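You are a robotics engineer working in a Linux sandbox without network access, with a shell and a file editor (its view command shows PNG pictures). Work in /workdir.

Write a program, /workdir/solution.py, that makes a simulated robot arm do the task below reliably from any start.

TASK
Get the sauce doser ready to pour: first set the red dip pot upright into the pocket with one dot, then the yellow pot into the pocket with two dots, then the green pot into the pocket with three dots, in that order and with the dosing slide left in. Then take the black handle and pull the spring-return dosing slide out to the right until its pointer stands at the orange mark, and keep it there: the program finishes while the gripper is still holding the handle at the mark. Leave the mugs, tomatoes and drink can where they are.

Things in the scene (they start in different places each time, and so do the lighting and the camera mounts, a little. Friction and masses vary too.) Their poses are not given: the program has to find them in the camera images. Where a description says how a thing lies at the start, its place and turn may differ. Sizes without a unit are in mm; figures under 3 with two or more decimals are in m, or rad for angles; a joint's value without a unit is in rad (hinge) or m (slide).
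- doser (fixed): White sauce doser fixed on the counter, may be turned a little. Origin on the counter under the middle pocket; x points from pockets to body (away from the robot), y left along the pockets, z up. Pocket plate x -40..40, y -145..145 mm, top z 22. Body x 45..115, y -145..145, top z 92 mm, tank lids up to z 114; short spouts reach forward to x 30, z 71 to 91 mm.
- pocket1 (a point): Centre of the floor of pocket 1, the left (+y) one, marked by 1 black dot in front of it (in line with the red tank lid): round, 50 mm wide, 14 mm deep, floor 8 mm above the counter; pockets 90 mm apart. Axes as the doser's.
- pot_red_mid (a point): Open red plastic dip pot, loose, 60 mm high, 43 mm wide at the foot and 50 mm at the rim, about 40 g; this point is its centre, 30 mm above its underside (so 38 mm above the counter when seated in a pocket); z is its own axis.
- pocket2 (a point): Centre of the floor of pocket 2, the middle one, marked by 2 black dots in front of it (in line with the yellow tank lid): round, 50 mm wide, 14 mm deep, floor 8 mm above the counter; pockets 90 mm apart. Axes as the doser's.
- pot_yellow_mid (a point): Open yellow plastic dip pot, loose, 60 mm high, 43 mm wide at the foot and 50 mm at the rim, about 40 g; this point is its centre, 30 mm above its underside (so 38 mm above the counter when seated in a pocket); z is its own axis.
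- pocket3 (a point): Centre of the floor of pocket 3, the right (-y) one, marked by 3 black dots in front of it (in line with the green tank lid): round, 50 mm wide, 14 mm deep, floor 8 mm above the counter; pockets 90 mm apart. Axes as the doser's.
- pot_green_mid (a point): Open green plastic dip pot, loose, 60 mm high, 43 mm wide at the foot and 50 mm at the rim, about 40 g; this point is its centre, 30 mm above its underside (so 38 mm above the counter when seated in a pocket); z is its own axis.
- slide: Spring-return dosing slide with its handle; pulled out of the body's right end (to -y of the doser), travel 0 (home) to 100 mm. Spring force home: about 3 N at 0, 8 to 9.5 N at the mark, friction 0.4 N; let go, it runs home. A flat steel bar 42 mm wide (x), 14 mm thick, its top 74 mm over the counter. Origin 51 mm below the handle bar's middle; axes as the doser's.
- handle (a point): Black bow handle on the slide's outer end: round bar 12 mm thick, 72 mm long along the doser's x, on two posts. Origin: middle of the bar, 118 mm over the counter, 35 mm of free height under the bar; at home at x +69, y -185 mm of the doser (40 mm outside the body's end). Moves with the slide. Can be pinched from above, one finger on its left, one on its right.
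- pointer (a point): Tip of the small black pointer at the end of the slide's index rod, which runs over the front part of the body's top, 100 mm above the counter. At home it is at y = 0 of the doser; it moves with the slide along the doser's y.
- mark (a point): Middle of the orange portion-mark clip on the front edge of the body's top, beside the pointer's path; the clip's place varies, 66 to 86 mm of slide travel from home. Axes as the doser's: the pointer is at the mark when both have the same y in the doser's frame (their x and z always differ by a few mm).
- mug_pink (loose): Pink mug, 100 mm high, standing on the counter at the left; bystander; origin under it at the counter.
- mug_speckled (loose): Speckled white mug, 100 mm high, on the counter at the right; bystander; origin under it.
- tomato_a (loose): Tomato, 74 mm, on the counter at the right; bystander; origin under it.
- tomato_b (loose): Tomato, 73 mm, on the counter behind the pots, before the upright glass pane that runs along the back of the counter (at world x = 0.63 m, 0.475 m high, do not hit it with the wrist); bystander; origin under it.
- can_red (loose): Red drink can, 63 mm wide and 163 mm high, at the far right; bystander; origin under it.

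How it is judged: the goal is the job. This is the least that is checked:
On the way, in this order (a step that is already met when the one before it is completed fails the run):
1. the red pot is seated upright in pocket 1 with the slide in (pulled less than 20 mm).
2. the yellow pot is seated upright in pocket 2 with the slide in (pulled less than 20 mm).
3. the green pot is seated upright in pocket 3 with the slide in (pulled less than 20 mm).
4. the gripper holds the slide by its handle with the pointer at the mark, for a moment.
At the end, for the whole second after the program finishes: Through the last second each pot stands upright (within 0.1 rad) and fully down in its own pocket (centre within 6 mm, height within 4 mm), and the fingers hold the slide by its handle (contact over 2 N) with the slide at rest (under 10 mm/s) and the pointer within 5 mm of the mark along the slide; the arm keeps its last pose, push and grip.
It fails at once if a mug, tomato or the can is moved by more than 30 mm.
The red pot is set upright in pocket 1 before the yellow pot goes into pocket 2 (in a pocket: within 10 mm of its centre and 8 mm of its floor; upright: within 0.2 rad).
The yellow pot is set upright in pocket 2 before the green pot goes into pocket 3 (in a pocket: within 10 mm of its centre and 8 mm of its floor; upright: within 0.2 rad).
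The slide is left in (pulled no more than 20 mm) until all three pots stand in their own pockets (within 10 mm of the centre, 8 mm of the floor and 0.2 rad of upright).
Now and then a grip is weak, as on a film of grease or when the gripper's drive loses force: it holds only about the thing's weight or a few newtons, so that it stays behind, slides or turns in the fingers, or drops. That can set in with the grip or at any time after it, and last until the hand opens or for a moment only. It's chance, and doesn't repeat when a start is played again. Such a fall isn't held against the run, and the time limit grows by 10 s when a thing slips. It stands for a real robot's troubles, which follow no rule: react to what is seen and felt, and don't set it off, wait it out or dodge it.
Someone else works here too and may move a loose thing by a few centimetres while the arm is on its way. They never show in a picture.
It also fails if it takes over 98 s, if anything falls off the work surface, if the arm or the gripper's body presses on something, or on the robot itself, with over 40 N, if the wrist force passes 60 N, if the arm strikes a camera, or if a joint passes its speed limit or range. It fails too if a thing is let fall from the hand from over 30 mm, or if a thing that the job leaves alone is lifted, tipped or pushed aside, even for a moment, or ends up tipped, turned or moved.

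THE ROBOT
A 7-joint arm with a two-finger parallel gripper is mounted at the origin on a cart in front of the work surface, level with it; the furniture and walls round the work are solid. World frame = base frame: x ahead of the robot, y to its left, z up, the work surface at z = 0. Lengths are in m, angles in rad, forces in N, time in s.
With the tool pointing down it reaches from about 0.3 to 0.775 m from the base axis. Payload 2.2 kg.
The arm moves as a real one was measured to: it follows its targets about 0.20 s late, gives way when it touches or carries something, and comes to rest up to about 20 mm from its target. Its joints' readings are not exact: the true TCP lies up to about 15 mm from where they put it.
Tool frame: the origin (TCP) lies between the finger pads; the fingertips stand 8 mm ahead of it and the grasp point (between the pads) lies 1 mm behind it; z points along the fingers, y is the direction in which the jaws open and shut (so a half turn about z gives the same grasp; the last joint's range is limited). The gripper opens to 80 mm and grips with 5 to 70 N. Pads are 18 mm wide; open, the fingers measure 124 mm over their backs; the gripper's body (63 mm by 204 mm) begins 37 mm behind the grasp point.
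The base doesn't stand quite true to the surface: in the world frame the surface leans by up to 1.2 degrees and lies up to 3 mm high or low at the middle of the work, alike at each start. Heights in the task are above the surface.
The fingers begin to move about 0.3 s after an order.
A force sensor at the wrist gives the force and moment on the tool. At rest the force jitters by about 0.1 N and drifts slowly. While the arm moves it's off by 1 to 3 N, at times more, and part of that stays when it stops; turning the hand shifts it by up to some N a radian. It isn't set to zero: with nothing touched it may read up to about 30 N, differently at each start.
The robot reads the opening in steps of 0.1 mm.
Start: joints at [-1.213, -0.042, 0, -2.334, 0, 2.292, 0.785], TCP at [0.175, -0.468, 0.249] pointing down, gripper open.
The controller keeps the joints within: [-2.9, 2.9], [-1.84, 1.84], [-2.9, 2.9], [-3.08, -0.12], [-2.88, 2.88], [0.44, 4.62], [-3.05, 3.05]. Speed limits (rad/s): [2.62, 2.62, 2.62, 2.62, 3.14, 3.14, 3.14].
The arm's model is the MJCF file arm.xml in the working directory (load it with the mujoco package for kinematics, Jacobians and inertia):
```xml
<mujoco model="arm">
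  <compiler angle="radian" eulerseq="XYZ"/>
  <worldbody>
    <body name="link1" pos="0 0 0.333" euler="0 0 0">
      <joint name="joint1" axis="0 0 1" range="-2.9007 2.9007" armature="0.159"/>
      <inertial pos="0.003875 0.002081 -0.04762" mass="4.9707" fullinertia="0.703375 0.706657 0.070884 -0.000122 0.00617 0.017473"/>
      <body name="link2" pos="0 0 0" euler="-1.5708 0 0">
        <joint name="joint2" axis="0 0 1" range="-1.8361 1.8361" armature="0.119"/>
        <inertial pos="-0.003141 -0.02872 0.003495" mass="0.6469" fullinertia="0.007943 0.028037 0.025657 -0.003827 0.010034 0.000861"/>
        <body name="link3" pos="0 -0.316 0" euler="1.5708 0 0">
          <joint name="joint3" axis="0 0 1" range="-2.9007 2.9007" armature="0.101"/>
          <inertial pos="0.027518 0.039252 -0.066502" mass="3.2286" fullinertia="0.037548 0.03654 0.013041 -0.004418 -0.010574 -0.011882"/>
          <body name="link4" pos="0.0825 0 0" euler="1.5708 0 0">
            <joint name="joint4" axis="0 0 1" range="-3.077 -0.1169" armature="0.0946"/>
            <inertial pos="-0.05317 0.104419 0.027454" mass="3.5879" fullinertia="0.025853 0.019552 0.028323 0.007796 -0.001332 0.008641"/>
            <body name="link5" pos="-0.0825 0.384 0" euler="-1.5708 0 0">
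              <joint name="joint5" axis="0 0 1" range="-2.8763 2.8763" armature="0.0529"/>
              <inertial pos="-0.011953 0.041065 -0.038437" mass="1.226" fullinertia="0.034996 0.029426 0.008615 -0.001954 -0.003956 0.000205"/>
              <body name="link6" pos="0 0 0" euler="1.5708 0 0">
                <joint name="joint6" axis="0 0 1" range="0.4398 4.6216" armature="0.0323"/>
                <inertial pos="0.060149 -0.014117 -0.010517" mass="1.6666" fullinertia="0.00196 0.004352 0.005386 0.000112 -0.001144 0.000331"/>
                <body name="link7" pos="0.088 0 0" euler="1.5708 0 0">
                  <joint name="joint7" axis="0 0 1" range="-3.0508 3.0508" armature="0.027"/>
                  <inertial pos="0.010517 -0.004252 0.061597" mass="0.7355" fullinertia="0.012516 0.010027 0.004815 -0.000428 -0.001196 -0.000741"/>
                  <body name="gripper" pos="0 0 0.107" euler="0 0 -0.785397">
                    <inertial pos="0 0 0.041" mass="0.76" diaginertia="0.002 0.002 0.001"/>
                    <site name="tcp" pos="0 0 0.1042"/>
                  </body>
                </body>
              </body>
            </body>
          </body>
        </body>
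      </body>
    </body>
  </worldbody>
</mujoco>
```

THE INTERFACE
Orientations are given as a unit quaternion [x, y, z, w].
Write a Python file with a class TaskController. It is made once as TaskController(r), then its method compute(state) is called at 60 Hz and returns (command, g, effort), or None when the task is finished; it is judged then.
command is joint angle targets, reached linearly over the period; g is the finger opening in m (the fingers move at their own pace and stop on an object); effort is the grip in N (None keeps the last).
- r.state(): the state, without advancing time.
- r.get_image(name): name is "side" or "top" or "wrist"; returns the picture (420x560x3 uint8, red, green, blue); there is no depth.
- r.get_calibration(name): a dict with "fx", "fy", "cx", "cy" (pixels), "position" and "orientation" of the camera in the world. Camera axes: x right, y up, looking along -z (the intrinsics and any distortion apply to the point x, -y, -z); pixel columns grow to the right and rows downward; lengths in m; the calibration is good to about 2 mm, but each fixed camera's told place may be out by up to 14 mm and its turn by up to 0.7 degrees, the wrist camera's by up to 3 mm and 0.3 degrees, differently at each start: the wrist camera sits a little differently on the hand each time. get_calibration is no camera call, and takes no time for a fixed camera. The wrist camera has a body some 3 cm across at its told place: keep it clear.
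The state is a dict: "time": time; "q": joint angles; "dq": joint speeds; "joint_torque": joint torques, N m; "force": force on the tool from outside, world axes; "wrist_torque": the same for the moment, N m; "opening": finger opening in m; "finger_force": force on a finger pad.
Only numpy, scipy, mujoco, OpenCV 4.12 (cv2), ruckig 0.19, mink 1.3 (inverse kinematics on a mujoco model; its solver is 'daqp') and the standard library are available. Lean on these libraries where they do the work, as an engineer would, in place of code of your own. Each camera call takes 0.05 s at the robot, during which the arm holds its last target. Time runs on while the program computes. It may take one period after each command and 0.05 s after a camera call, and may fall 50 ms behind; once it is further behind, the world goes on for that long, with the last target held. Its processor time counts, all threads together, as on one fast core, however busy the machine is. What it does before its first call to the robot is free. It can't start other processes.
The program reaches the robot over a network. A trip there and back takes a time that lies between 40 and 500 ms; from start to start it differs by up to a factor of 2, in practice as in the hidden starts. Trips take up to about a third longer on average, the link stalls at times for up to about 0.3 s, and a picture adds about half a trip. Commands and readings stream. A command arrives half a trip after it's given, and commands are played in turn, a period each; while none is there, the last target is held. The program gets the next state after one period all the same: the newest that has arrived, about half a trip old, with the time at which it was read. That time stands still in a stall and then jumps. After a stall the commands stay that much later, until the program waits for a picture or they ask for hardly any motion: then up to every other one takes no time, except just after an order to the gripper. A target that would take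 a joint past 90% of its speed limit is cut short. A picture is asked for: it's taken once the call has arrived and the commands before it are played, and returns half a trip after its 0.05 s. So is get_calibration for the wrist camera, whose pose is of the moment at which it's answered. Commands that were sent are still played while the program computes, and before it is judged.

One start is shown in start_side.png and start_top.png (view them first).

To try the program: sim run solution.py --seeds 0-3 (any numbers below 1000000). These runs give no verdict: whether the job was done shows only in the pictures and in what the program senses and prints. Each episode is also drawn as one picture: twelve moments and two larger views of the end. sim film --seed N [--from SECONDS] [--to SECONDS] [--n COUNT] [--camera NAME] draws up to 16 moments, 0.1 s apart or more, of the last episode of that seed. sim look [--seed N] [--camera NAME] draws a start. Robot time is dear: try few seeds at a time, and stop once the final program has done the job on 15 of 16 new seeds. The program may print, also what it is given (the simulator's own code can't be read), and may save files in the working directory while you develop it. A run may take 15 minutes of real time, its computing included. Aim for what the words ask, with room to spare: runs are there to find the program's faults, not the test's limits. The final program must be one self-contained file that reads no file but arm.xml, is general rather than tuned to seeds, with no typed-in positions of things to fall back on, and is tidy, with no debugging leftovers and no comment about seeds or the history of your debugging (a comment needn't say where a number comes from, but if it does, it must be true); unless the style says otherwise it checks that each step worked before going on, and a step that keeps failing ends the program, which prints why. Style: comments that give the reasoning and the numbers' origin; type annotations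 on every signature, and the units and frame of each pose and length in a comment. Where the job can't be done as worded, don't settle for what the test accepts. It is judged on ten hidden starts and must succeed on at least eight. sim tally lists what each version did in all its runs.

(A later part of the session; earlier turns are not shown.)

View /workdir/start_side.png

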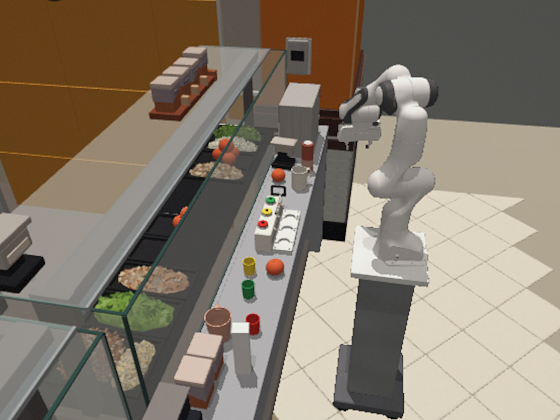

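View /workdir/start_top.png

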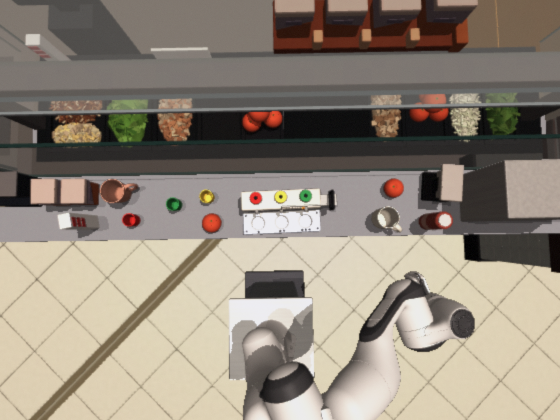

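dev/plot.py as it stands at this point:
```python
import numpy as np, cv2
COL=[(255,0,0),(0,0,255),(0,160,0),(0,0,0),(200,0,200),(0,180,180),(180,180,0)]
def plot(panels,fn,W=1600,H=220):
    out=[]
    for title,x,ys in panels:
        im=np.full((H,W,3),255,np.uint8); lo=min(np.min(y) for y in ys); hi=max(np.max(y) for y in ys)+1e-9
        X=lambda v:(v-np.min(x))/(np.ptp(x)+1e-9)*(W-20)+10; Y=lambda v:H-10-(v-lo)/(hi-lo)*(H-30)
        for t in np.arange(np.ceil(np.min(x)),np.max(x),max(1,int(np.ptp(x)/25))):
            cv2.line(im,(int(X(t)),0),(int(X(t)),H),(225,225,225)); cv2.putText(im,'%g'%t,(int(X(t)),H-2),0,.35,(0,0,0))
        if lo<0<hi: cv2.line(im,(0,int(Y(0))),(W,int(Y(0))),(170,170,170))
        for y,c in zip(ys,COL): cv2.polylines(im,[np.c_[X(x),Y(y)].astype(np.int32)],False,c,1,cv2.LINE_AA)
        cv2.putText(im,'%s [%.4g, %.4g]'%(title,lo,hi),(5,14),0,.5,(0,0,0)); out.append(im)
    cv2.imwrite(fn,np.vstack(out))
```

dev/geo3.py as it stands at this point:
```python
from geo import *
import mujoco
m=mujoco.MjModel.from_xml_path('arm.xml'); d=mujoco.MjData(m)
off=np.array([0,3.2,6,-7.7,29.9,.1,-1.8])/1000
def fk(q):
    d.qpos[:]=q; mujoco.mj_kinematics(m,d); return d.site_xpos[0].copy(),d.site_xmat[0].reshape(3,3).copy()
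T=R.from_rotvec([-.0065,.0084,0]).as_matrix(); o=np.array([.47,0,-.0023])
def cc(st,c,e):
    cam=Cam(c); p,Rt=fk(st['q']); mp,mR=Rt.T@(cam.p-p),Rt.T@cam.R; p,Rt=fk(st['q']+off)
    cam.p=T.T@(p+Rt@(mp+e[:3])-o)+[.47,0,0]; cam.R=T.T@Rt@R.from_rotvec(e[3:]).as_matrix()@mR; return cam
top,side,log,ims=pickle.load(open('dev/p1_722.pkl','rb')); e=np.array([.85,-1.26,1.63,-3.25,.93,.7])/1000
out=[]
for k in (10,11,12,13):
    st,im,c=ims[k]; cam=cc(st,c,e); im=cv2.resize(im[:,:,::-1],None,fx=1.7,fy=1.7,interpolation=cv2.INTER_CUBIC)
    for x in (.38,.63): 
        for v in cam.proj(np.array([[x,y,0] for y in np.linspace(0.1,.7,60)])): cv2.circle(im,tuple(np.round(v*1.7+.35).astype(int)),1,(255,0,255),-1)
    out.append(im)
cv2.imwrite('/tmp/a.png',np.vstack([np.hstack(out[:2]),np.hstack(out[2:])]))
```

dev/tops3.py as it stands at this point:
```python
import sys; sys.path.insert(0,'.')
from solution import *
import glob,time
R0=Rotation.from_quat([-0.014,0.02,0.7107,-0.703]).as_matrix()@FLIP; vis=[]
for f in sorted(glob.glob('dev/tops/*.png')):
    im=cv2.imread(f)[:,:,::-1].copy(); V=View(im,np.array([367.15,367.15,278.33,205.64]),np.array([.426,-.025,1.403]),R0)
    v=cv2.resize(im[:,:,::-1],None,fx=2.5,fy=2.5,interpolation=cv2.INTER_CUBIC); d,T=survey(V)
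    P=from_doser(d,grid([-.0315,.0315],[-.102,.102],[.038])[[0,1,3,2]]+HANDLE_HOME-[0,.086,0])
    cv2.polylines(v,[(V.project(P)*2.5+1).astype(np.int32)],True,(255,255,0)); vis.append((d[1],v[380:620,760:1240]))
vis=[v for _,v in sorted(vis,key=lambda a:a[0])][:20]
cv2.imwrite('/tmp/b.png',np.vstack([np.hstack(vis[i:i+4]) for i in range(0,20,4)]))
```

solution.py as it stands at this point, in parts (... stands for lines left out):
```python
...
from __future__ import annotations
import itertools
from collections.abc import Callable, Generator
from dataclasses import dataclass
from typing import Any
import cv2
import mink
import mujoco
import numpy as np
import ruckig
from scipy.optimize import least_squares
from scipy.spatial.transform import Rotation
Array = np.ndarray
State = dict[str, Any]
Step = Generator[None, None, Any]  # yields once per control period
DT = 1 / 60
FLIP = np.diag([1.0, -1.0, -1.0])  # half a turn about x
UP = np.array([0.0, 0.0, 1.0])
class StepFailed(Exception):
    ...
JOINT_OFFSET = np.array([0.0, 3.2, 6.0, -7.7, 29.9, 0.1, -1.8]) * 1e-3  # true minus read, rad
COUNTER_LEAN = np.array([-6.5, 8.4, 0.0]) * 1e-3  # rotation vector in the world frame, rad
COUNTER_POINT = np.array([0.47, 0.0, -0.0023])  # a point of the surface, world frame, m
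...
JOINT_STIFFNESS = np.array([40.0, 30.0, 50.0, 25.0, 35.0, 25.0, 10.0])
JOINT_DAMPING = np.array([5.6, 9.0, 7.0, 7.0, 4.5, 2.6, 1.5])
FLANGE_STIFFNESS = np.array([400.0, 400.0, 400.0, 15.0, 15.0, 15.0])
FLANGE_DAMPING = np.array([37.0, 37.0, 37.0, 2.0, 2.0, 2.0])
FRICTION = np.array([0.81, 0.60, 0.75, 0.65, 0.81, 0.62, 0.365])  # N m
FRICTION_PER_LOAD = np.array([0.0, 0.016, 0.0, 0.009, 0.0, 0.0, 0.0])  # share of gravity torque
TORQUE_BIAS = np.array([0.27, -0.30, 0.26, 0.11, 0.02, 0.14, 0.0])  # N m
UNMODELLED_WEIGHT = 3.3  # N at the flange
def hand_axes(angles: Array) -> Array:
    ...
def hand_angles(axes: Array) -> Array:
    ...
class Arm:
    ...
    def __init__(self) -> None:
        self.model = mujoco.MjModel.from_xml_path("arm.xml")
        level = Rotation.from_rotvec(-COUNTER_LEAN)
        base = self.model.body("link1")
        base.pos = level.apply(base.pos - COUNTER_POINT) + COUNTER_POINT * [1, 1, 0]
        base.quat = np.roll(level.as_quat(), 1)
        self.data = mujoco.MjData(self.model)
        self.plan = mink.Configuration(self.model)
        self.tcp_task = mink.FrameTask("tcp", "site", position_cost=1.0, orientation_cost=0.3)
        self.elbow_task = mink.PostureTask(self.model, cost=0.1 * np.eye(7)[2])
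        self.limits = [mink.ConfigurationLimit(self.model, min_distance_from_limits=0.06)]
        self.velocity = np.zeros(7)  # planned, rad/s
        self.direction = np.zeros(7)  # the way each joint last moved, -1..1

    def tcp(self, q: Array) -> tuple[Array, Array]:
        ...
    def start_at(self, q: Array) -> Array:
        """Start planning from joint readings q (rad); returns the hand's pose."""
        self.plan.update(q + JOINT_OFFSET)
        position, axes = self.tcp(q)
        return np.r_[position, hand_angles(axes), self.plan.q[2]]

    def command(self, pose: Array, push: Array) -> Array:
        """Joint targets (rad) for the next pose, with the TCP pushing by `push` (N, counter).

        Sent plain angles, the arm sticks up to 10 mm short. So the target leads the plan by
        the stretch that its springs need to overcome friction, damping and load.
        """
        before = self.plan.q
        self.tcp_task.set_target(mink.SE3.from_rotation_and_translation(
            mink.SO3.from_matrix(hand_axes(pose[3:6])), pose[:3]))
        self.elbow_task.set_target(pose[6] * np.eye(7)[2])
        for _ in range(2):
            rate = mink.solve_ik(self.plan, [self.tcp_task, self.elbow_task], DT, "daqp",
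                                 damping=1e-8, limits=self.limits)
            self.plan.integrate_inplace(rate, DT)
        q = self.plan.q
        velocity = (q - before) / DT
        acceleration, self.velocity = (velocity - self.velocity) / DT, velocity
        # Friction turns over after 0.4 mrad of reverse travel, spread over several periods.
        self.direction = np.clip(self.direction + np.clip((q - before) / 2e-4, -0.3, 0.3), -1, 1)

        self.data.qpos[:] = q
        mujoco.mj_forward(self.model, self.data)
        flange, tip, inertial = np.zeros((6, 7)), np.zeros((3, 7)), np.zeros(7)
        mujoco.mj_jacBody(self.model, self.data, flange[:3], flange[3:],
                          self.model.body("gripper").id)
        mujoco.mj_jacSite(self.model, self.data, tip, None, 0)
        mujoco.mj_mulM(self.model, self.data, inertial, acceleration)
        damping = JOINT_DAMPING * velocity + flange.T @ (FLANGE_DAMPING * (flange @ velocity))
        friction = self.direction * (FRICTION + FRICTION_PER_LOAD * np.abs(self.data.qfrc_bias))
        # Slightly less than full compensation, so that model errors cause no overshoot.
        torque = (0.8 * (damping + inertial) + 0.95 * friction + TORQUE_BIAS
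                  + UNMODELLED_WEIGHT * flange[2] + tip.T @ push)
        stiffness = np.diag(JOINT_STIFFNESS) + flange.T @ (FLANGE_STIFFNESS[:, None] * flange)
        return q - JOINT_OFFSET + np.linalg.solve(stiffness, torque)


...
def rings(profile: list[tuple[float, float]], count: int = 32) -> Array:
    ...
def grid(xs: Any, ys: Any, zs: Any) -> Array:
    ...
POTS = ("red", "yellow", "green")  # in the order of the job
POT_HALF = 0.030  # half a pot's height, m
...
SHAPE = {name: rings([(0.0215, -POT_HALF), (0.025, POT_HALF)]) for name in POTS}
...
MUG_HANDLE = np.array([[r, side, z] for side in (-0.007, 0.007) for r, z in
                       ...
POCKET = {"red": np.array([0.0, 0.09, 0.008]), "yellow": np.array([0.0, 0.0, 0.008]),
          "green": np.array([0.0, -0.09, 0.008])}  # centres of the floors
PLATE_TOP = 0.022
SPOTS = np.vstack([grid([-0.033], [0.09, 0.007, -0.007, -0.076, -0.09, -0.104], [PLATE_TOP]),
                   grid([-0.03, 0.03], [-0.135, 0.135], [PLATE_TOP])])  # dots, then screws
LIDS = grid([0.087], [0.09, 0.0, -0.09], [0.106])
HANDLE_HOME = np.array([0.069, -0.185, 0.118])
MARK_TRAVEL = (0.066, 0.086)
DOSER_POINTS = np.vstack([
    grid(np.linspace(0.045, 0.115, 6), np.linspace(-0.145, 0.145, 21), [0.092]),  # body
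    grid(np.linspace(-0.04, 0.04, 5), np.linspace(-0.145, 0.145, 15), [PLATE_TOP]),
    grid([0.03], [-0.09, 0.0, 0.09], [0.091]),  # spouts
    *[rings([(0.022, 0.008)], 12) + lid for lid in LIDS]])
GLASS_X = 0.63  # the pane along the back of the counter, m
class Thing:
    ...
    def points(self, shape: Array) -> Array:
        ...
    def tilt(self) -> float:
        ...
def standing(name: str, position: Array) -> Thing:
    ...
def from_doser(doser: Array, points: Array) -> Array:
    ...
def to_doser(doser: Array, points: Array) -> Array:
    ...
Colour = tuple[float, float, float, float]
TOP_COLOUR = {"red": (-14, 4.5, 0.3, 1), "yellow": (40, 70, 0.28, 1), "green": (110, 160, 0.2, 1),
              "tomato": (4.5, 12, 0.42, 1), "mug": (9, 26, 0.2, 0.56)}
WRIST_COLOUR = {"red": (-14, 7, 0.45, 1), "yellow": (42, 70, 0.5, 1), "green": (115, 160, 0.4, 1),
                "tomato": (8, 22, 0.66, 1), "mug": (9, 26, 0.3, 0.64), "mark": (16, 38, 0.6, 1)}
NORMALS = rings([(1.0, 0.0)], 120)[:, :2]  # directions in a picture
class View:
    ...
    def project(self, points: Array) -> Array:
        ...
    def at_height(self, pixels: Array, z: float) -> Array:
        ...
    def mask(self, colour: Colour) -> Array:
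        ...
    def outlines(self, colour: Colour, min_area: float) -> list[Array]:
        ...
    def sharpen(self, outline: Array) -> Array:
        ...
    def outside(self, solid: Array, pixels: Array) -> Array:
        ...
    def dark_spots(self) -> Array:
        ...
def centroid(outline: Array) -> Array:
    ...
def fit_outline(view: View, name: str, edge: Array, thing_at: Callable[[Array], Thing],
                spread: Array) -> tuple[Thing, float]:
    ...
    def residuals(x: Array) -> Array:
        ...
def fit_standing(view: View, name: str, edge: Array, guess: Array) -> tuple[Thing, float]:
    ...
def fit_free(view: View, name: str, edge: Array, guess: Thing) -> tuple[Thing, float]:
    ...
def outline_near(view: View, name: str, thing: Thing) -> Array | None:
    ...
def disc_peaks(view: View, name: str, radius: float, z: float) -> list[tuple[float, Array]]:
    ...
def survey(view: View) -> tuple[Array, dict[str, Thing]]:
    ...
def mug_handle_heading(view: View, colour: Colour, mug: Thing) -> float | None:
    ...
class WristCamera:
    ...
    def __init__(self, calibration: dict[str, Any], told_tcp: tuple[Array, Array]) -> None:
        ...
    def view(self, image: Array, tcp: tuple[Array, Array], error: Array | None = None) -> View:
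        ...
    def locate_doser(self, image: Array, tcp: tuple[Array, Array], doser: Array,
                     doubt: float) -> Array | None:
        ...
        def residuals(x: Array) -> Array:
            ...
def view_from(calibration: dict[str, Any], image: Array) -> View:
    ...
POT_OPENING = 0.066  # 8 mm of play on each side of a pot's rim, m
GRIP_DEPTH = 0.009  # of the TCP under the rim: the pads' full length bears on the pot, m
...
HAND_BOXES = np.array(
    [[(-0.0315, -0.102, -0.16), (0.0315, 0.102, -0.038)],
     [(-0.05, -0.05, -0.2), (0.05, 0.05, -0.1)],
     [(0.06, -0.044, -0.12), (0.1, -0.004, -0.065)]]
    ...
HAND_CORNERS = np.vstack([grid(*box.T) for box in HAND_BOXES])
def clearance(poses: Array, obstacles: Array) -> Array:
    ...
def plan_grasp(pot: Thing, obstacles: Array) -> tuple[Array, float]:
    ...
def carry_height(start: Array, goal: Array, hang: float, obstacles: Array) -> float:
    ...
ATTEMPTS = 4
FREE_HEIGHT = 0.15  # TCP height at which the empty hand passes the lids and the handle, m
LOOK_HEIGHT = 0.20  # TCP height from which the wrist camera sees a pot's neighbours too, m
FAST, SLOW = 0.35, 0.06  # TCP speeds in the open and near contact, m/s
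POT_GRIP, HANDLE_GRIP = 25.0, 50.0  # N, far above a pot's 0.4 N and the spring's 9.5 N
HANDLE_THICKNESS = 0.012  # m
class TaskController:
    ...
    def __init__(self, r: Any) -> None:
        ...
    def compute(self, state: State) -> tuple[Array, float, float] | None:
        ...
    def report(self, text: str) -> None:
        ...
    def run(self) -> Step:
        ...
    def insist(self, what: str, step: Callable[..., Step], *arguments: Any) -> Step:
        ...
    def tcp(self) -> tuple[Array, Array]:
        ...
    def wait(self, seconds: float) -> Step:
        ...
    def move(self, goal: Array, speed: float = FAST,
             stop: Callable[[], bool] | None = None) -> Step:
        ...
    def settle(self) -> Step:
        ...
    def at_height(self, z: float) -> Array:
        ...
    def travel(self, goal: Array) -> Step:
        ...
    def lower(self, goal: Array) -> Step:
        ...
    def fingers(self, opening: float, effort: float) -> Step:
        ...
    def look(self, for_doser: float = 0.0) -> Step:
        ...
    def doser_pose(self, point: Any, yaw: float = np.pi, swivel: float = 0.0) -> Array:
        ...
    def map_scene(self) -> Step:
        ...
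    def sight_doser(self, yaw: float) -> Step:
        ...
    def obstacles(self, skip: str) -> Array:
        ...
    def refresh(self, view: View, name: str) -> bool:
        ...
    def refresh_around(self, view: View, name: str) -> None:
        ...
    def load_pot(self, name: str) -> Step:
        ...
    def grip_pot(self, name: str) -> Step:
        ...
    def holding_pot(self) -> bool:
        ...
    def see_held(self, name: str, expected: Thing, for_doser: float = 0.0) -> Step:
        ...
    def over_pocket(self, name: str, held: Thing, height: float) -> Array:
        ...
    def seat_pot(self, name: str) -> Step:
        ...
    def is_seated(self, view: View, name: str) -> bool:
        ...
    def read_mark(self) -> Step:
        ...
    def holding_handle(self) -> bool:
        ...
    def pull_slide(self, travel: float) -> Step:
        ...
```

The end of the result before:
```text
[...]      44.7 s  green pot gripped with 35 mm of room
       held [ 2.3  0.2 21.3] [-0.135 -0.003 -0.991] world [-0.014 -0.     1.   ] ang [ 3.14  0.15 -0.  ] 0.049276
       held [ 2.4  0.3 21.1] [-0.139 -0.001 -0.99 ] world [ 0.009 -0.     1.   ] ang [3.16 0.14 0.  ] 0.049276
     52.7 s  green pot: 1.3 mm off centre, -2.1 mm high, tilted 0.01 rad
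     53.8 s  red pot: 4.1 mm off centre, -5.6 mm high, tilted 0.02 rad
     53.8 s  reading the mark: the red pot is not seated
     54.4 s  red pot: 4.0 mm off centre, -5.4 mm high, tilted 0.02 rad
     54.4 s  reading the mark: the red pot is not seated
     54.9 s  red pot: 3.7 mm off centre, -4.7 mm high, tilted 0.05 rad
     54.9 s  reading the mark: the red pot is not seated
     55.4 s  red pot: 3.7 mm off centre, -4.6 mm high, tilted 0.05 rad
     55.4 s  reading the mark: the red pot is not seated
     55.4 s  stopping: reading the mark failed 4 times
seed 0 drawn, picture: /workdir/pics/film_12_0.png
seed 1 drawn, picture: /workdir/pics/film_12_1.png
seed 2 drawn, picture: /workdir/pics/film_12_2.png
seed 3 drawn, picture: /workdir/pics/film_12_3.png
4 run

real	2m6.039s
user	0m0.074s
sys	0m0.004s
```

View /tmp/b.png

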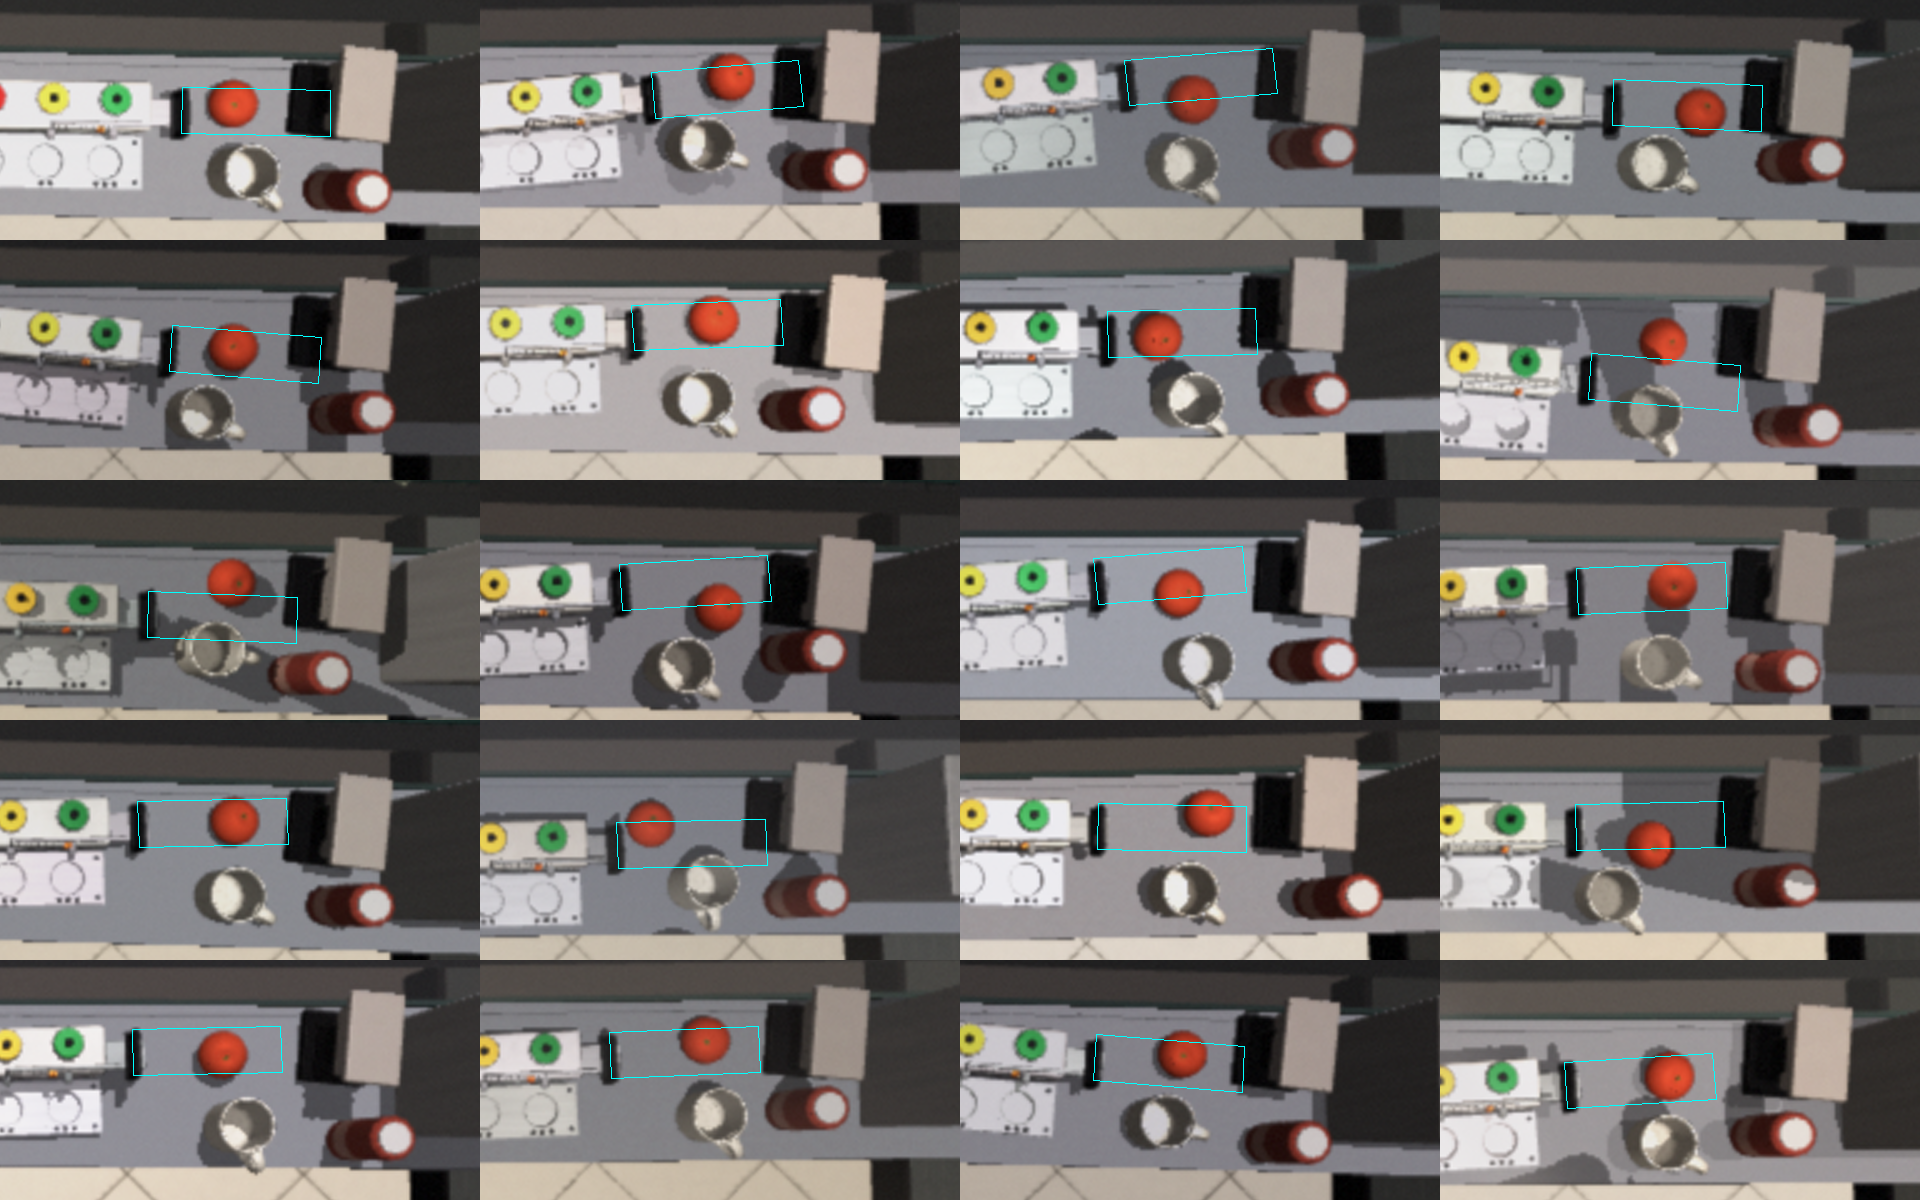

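```bash
cd /workdir; cat > dev/show.py <<'E'
import sys; sys.path.insert(0,'.'); sys.path.insert(0,'dev')
from solution import *
import pickle
from plot import plot
np.set_printoptions(precision=3,suppress=True,linewidth=200)
def load(i): return pickle.load(open(f'dev/runs/{i}.pkl','rb'))
def view(e): return View(e['im'],e['lens'],e['pos'],e['axes'])
def sheet(ims,fn,n=4):
    ims=list(ims); ims+=[ims[0]*0]*(-len(ims)%n); cv2.imwrite(fn,np.vstack([np.hstack(ims[i:i+n]) for i in range(0,len(ims),n)]))
def lab(e,k):
    im=e['im'][:,:,::-1].copy(); cv2.putText(im,'%d t=%.1f'%(k,e['st']['time']),(5,20),0,.7,(255,0,255),2); return im
if __name__=='__main__':
    D=load(sys.argv[1]); t0,t1=map(float,sys.argv[2:4]); L=[l for l in D['log'] if t0<=l[0]['time']<=t1]
    sheet([lab(e,k) for k,e in enumerate(D['ims']) if t0<=e['st']['time']<=t1][:16],'/tmp/a.png')
    t=np.array([l[0]['time'] for l in L]); F=np.array([l[0]['force'] for l in L]); P=np.array([l[2] for l in L]); T=np.array([l[3] for l in L])
    plot([('pose',t,P[:,:3].T),('err mm',t,((T-P[:,:3])*1000).clip(-15,15).T),('F',t,(F-F[0]).T),('open',t,[np.array([l[0]['opening'] for l in L]),np.array([l[4] for l in L])]),('ff',t,[np.array([l[0]['finger_force'] for l in L])])],'/tmp/b.png',H=180)
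E
ls dev/runs; python dev/show.py 6627 5 30; sim film --seed 2 --from 44 --to 49.3 --n 12 --camera wrist;  sim film --seed 2 --from 44 --to 49.3 --n 12 --camera top
```

View /tmp/a.png

View /tmp/b.png

```text
2189.pkl
6627.pkl
7225.pkl
picture: /workdir/pics/part_0_2.png
picture: /workdir/pics/part_1_2.png
```

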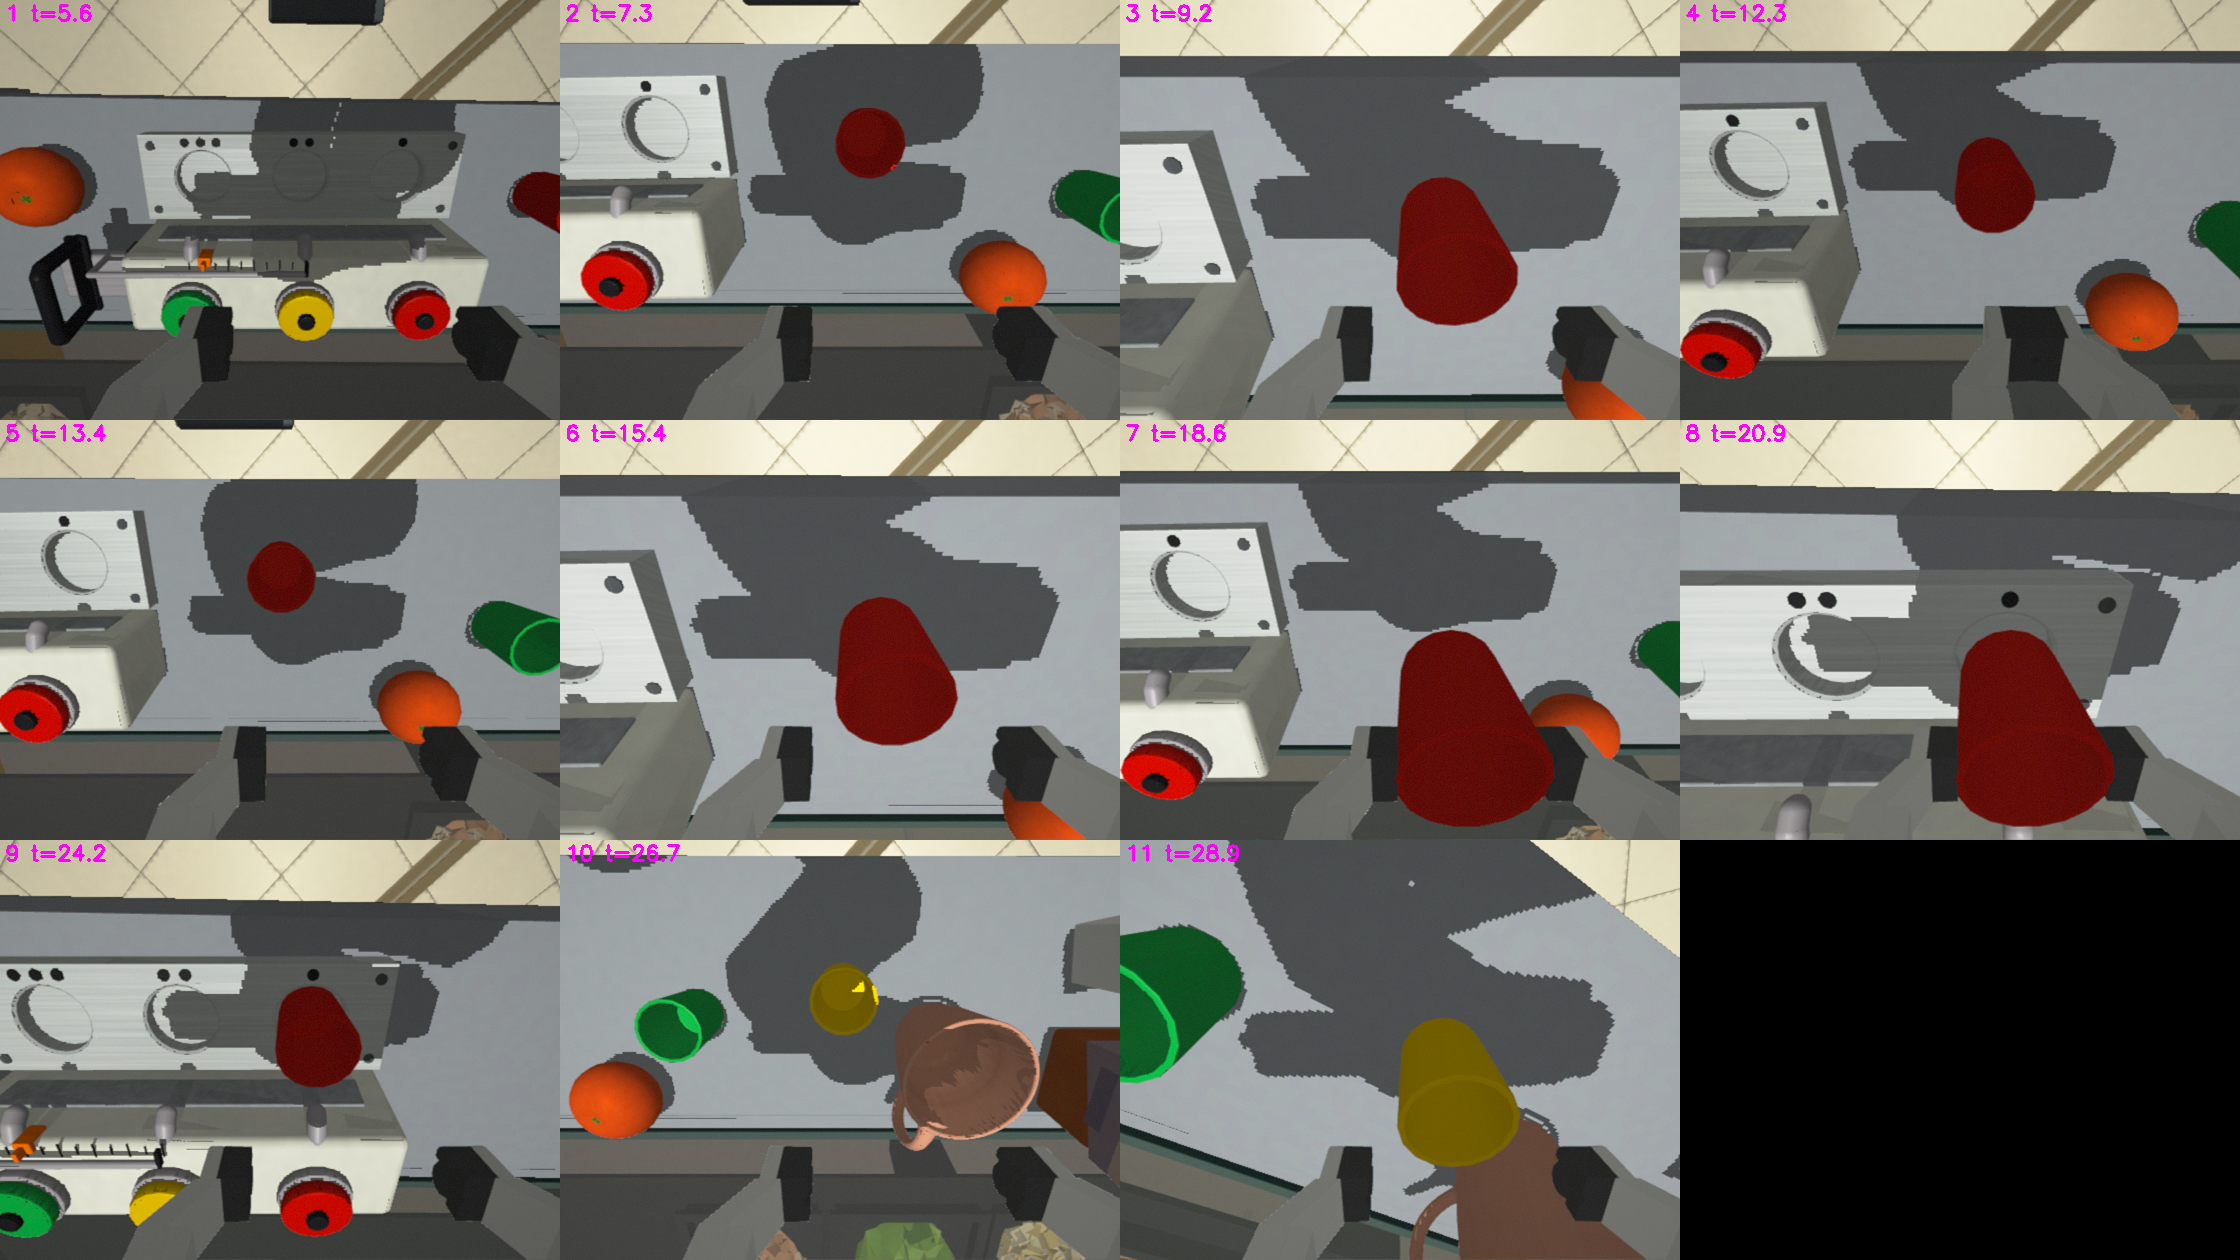

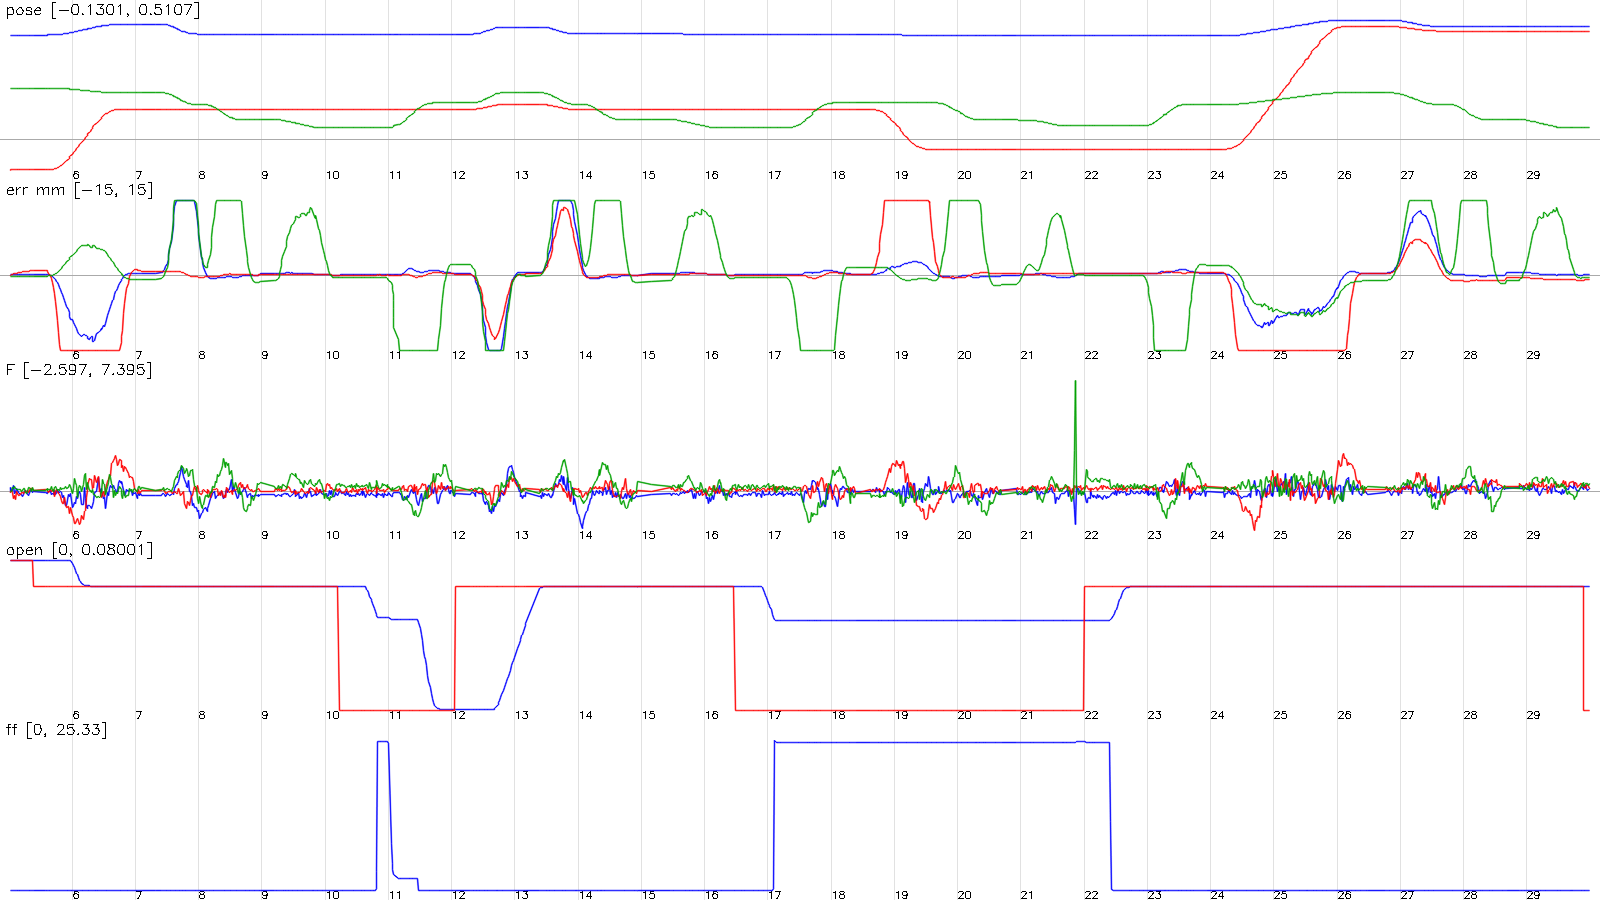

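View /workdir/pics/part_0_2.png

View /workdir/pics/part_1_2.png

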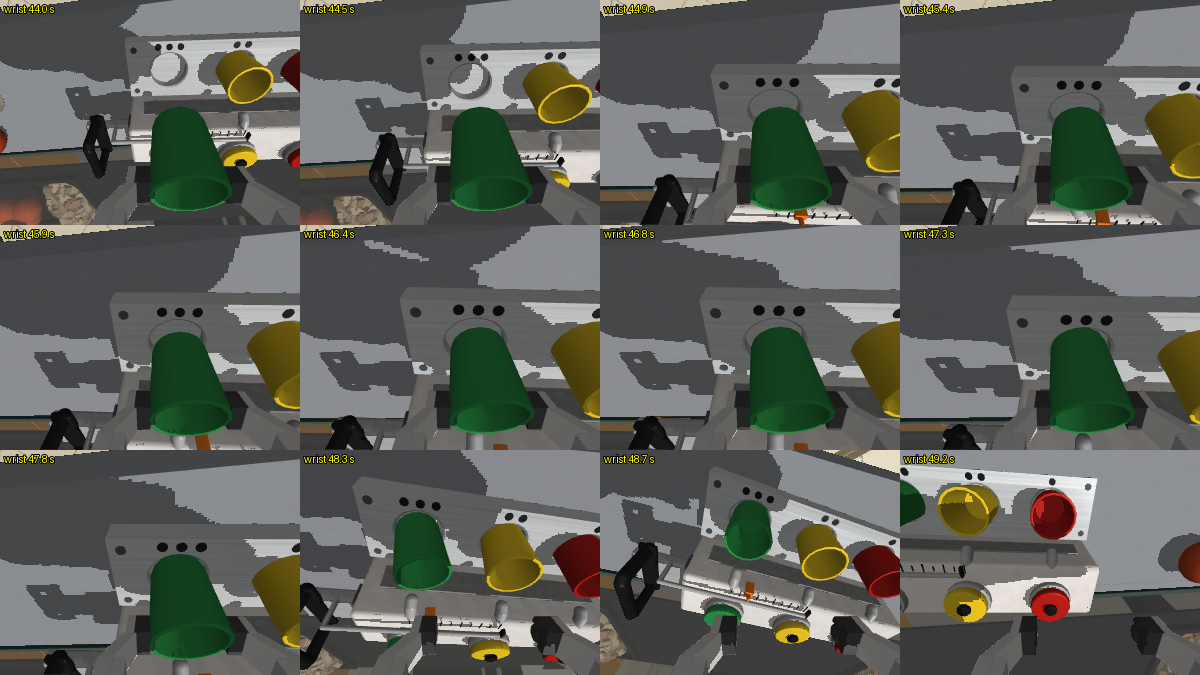

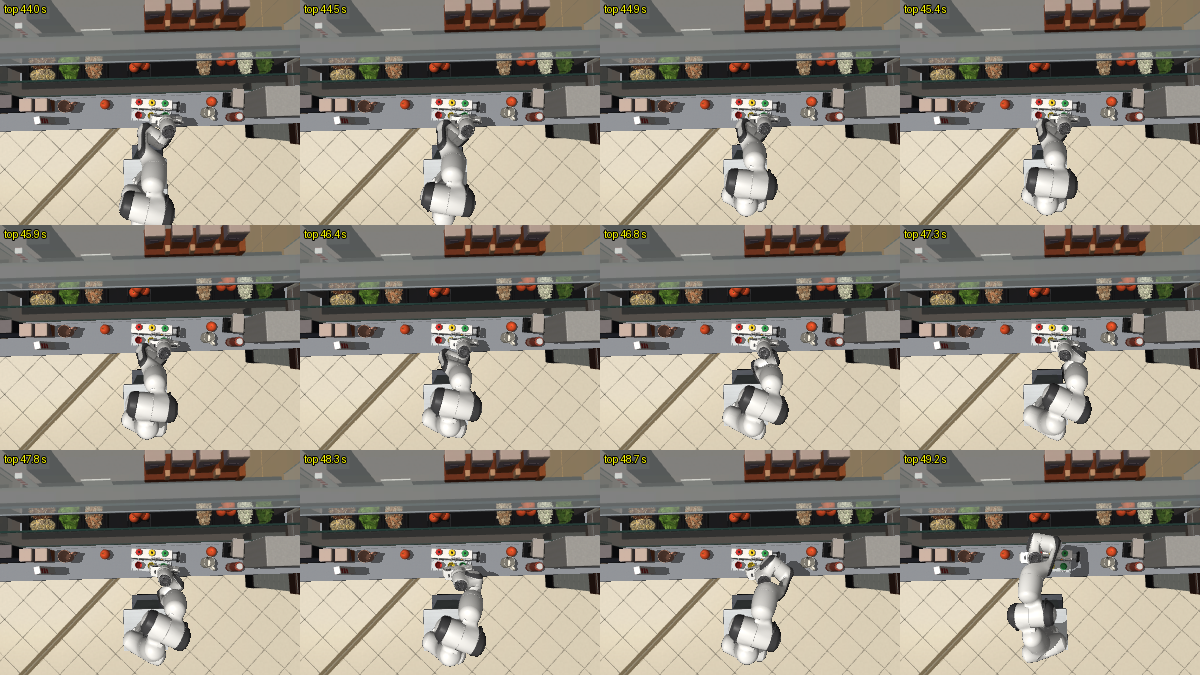

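```bash
cd /workdir; python - <<'E'
s=open('solution.py').read()
s=s.replace("cost=0.1 * np.eye(7)[2])","cost=[0, 0, 2e-3, 0, 2e-3, 0, 0])")
s=s.replace("self.elbow_task.set_target(pose[6] * np.eye(7)[2])","self.elbow_task.set_target(pose[6] * np.array([0, 0, 1, 0, -1, 0, 0]))")
s=s.replace("return np.r_[position, hand_angles(axes), self.plan.q[2]]","return np.r_[position, hand_angles(axes), 0.0]")
open('solution.py','w').write(s)
E
cat > dev/ik.py <<'E'
from show import *
a=Arm(); q0=np.array([-1.2131,-0.0364,0.0001,-2.3375,0,2.292,0.7854])
p=a.start_at(q0); q=a.plan.q; a.command(p,np.zeros(3)); print('jump',a.plan.q-q)
def go(p,g,n=60):
    mx=0;err=0
    for u in np.linspace(0,1,n):
        q=a.plan.q; c=p+(g-p)*u; a.command(c,np.zeros(3)); mx=max(mx,np.abs(a.plan.q-q)[:6].max()*n); P,Rm=a.tcp(a.plan.q-JOINT_OFFSET); err=max(err,np.linalg.norm(P-c[:3])*1000,Rotation.from_matrix(Rm.T@hand_axes(c[3:6])).magnitude()*1000)
    return mx,err
home=np.array([.46,0,.2,np.pi,0,0,0])
for g in [[.42,y,.058,np.pi+dy,pt,r,0] for y,dy in((-.28,.1),(-.1,0),(.15,-.1)) for pt in(.15,.35) for r in(-.2,0,.2)]+[[.52,-.46,.118,np.pi+.1,0,0,.6],[.46,-.2,.118,np.pi+.1,0,0,.6],[.57,.55,.05,4.2,.35,.2,0],[.57,.55,.05,1.3,.35,-.2,0],[.41,.1,.05,1.3,.35,.2,0],[.41,.1,.05,3.8,.35,-.2,0]]:
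    p=a.start_at(q0); go(p,home,30); g=np.array(g); r=go(home,g); print(g,a.plan.q.round(2),np.array(r))
E
python dev/ik.py
```

```text
jump [ 0.007  0.    -0.007 -0.    -0.     0.     0.   ]
[ 0.42  -0.28   0.058  3.242  0.15  -0.2    0.   ] [-1.42  0.55  0.72 -2.34 -0.27  2.69 -2.99] [5.964 0.121]
[ 0.42  -0.28   0.058  3.242  0.15   0.     0.   ] [-0.97  0.4   0.32 -2.44 -0.14  2.92 -2.99] [2.584 0.054]
[ 0.42  -0.28   0.058  3.242  0.15   0.2    0.   ] [-0.35  0.4  -0.21 -2.51 -0.03  3.13 -2.95] [0.88  0.039]
[ 0.42  -0.28   0.058  3.242  0.35  -0.2    0.   ] [-1.68  0.68  0.88 -2.41 -0.44  2.87 -2.99] [12.479  0.304]
[ 0.42  -0.28   0.058  3.242  0.35   0.     0.   ] [-1.31  0.49  0.58 -2.51 -0.28  3.15 -2.99] [5.95  0.112]
[ 0.42  -0.28   0.058  3.242  0.35   0.2    0.   ] [-0.76  0.43  0.13 -2.57 -0.08  3.39 -2.99] [1.679 0.038]
[ 0.42  -0.1    0.058  3.142  0.15  -0.2    0.   ] [-0.89  0.32  0.6  -2.64  0.29  2.98 -2.98] [3.594 0.097]
[ 0.42  -0.1    0.058  3.142  0.15   0.     0.   ] [-0.34  0.27  0.1  -2.69  0.03  3.09 -2.63] [0.677 0.018]
[ 0.42  -0.1    0.058  3.142  0.15   0.2    0.   ] [ 0.47  0.34 -0.61 -2.7  -0.    3.15 -2.43] [3.94  0.194]
[ 0.42  -0.1    0.058  3.142  0.35  -0.2    0.   ] [-1.21  0.46  0.76 -2.73 -0.2   3.28 -2.72] [9.617 0.791]
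[ 0.42  -0.1    0.058  3.142  0.35   0.     0.   ] [-0.51  0.33  0.2  -2.77 -0.14  3.42 -2.55] [2.109 0.071]
[ 0.42  -0.1    0.058  3.142  0.35   0.2    0.   ] [ 0.19  0.37 -0.29 -2.77  0.24  3.49 -2.63] [14.778  1.209]
[ 0.42   0.15   0.058  3.042  0.15  -0.2    0.   ] [-0.13  0.34  0.41 -2.67 -0.01  3.18 -2.02] [1.94  0.061]
[0.42  0.15  0.058 3.042 0.15  0.    0.   ] [ 0.58  0.3  -0.21 -2.63 -0.09  3.05 -1.8 ] [1.043 0.033]
[0.42  0.15  0.058 3.042 0.15  0.2   0.   ] [ 0.83  0.33 -0.44 -2.56 -0.4   2.85 -1.44] [1.626 0.051]
[ 0.42   0.15   0.058  3.042  0.35  -0.2    0.   ] [ 0.24  0.37  0.07 -2.74 -0.06  3.5  -1.93] [3.475 0.09 ]
[0.42  0.15  0.058 3.042 0.35  0.    0.   ] [ 0.93  0.39 -0.46 -2.71  0.18  3.34 -1.92] [3.849 0.092]
[0.42  0.15  0.058 3.042 0.35  0.2   0.   ] [ 1.4   0.51 -0.86 -2.66  0.06  3.13 -1.65] [23.965  8.178]
[ 0.52  -0.46   0.118  3.242  0.     0.     0.6  ] [-1.23  0.81  0.63 -1.58 -0.57  2.2  -2.86] [1.874 0.01 ]
[ 0.46  -0.2    0.118  3.242  0.     0.     0.6  ] [-1.18  0.32  0.73 -2.37 -0.42  2.57 -2.56] [1.381 0.022]
[0.57 0.55 0.05 4.2  0.35 0.2  0.  ] [ 0.86  1.01 -0.11 -1.38 -0.06  2.77 -2.51] [2.646 0.016]
[ 0.57  0.55  0.05  1.3   0.35 -0.2   0.  ] [ 1.09  1.75 -0.7  -0.26  0.05  1.48 -0.  ] [ 71.202 622.673]
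[0.41 0.1  0.05 1.3  0.35 0.2  0.  ] [ 0.41  0.38 -0.11 -2.37 -0.2   2.36 -0.01] [1.091 0.036]
[ 0.41  0.1   0.05  3.8   0.35 -0.2   0.  ] [-0.82  0.51  0.83 -2.72 -0.14  3.2  -2.99] [14.314  0.379]
```

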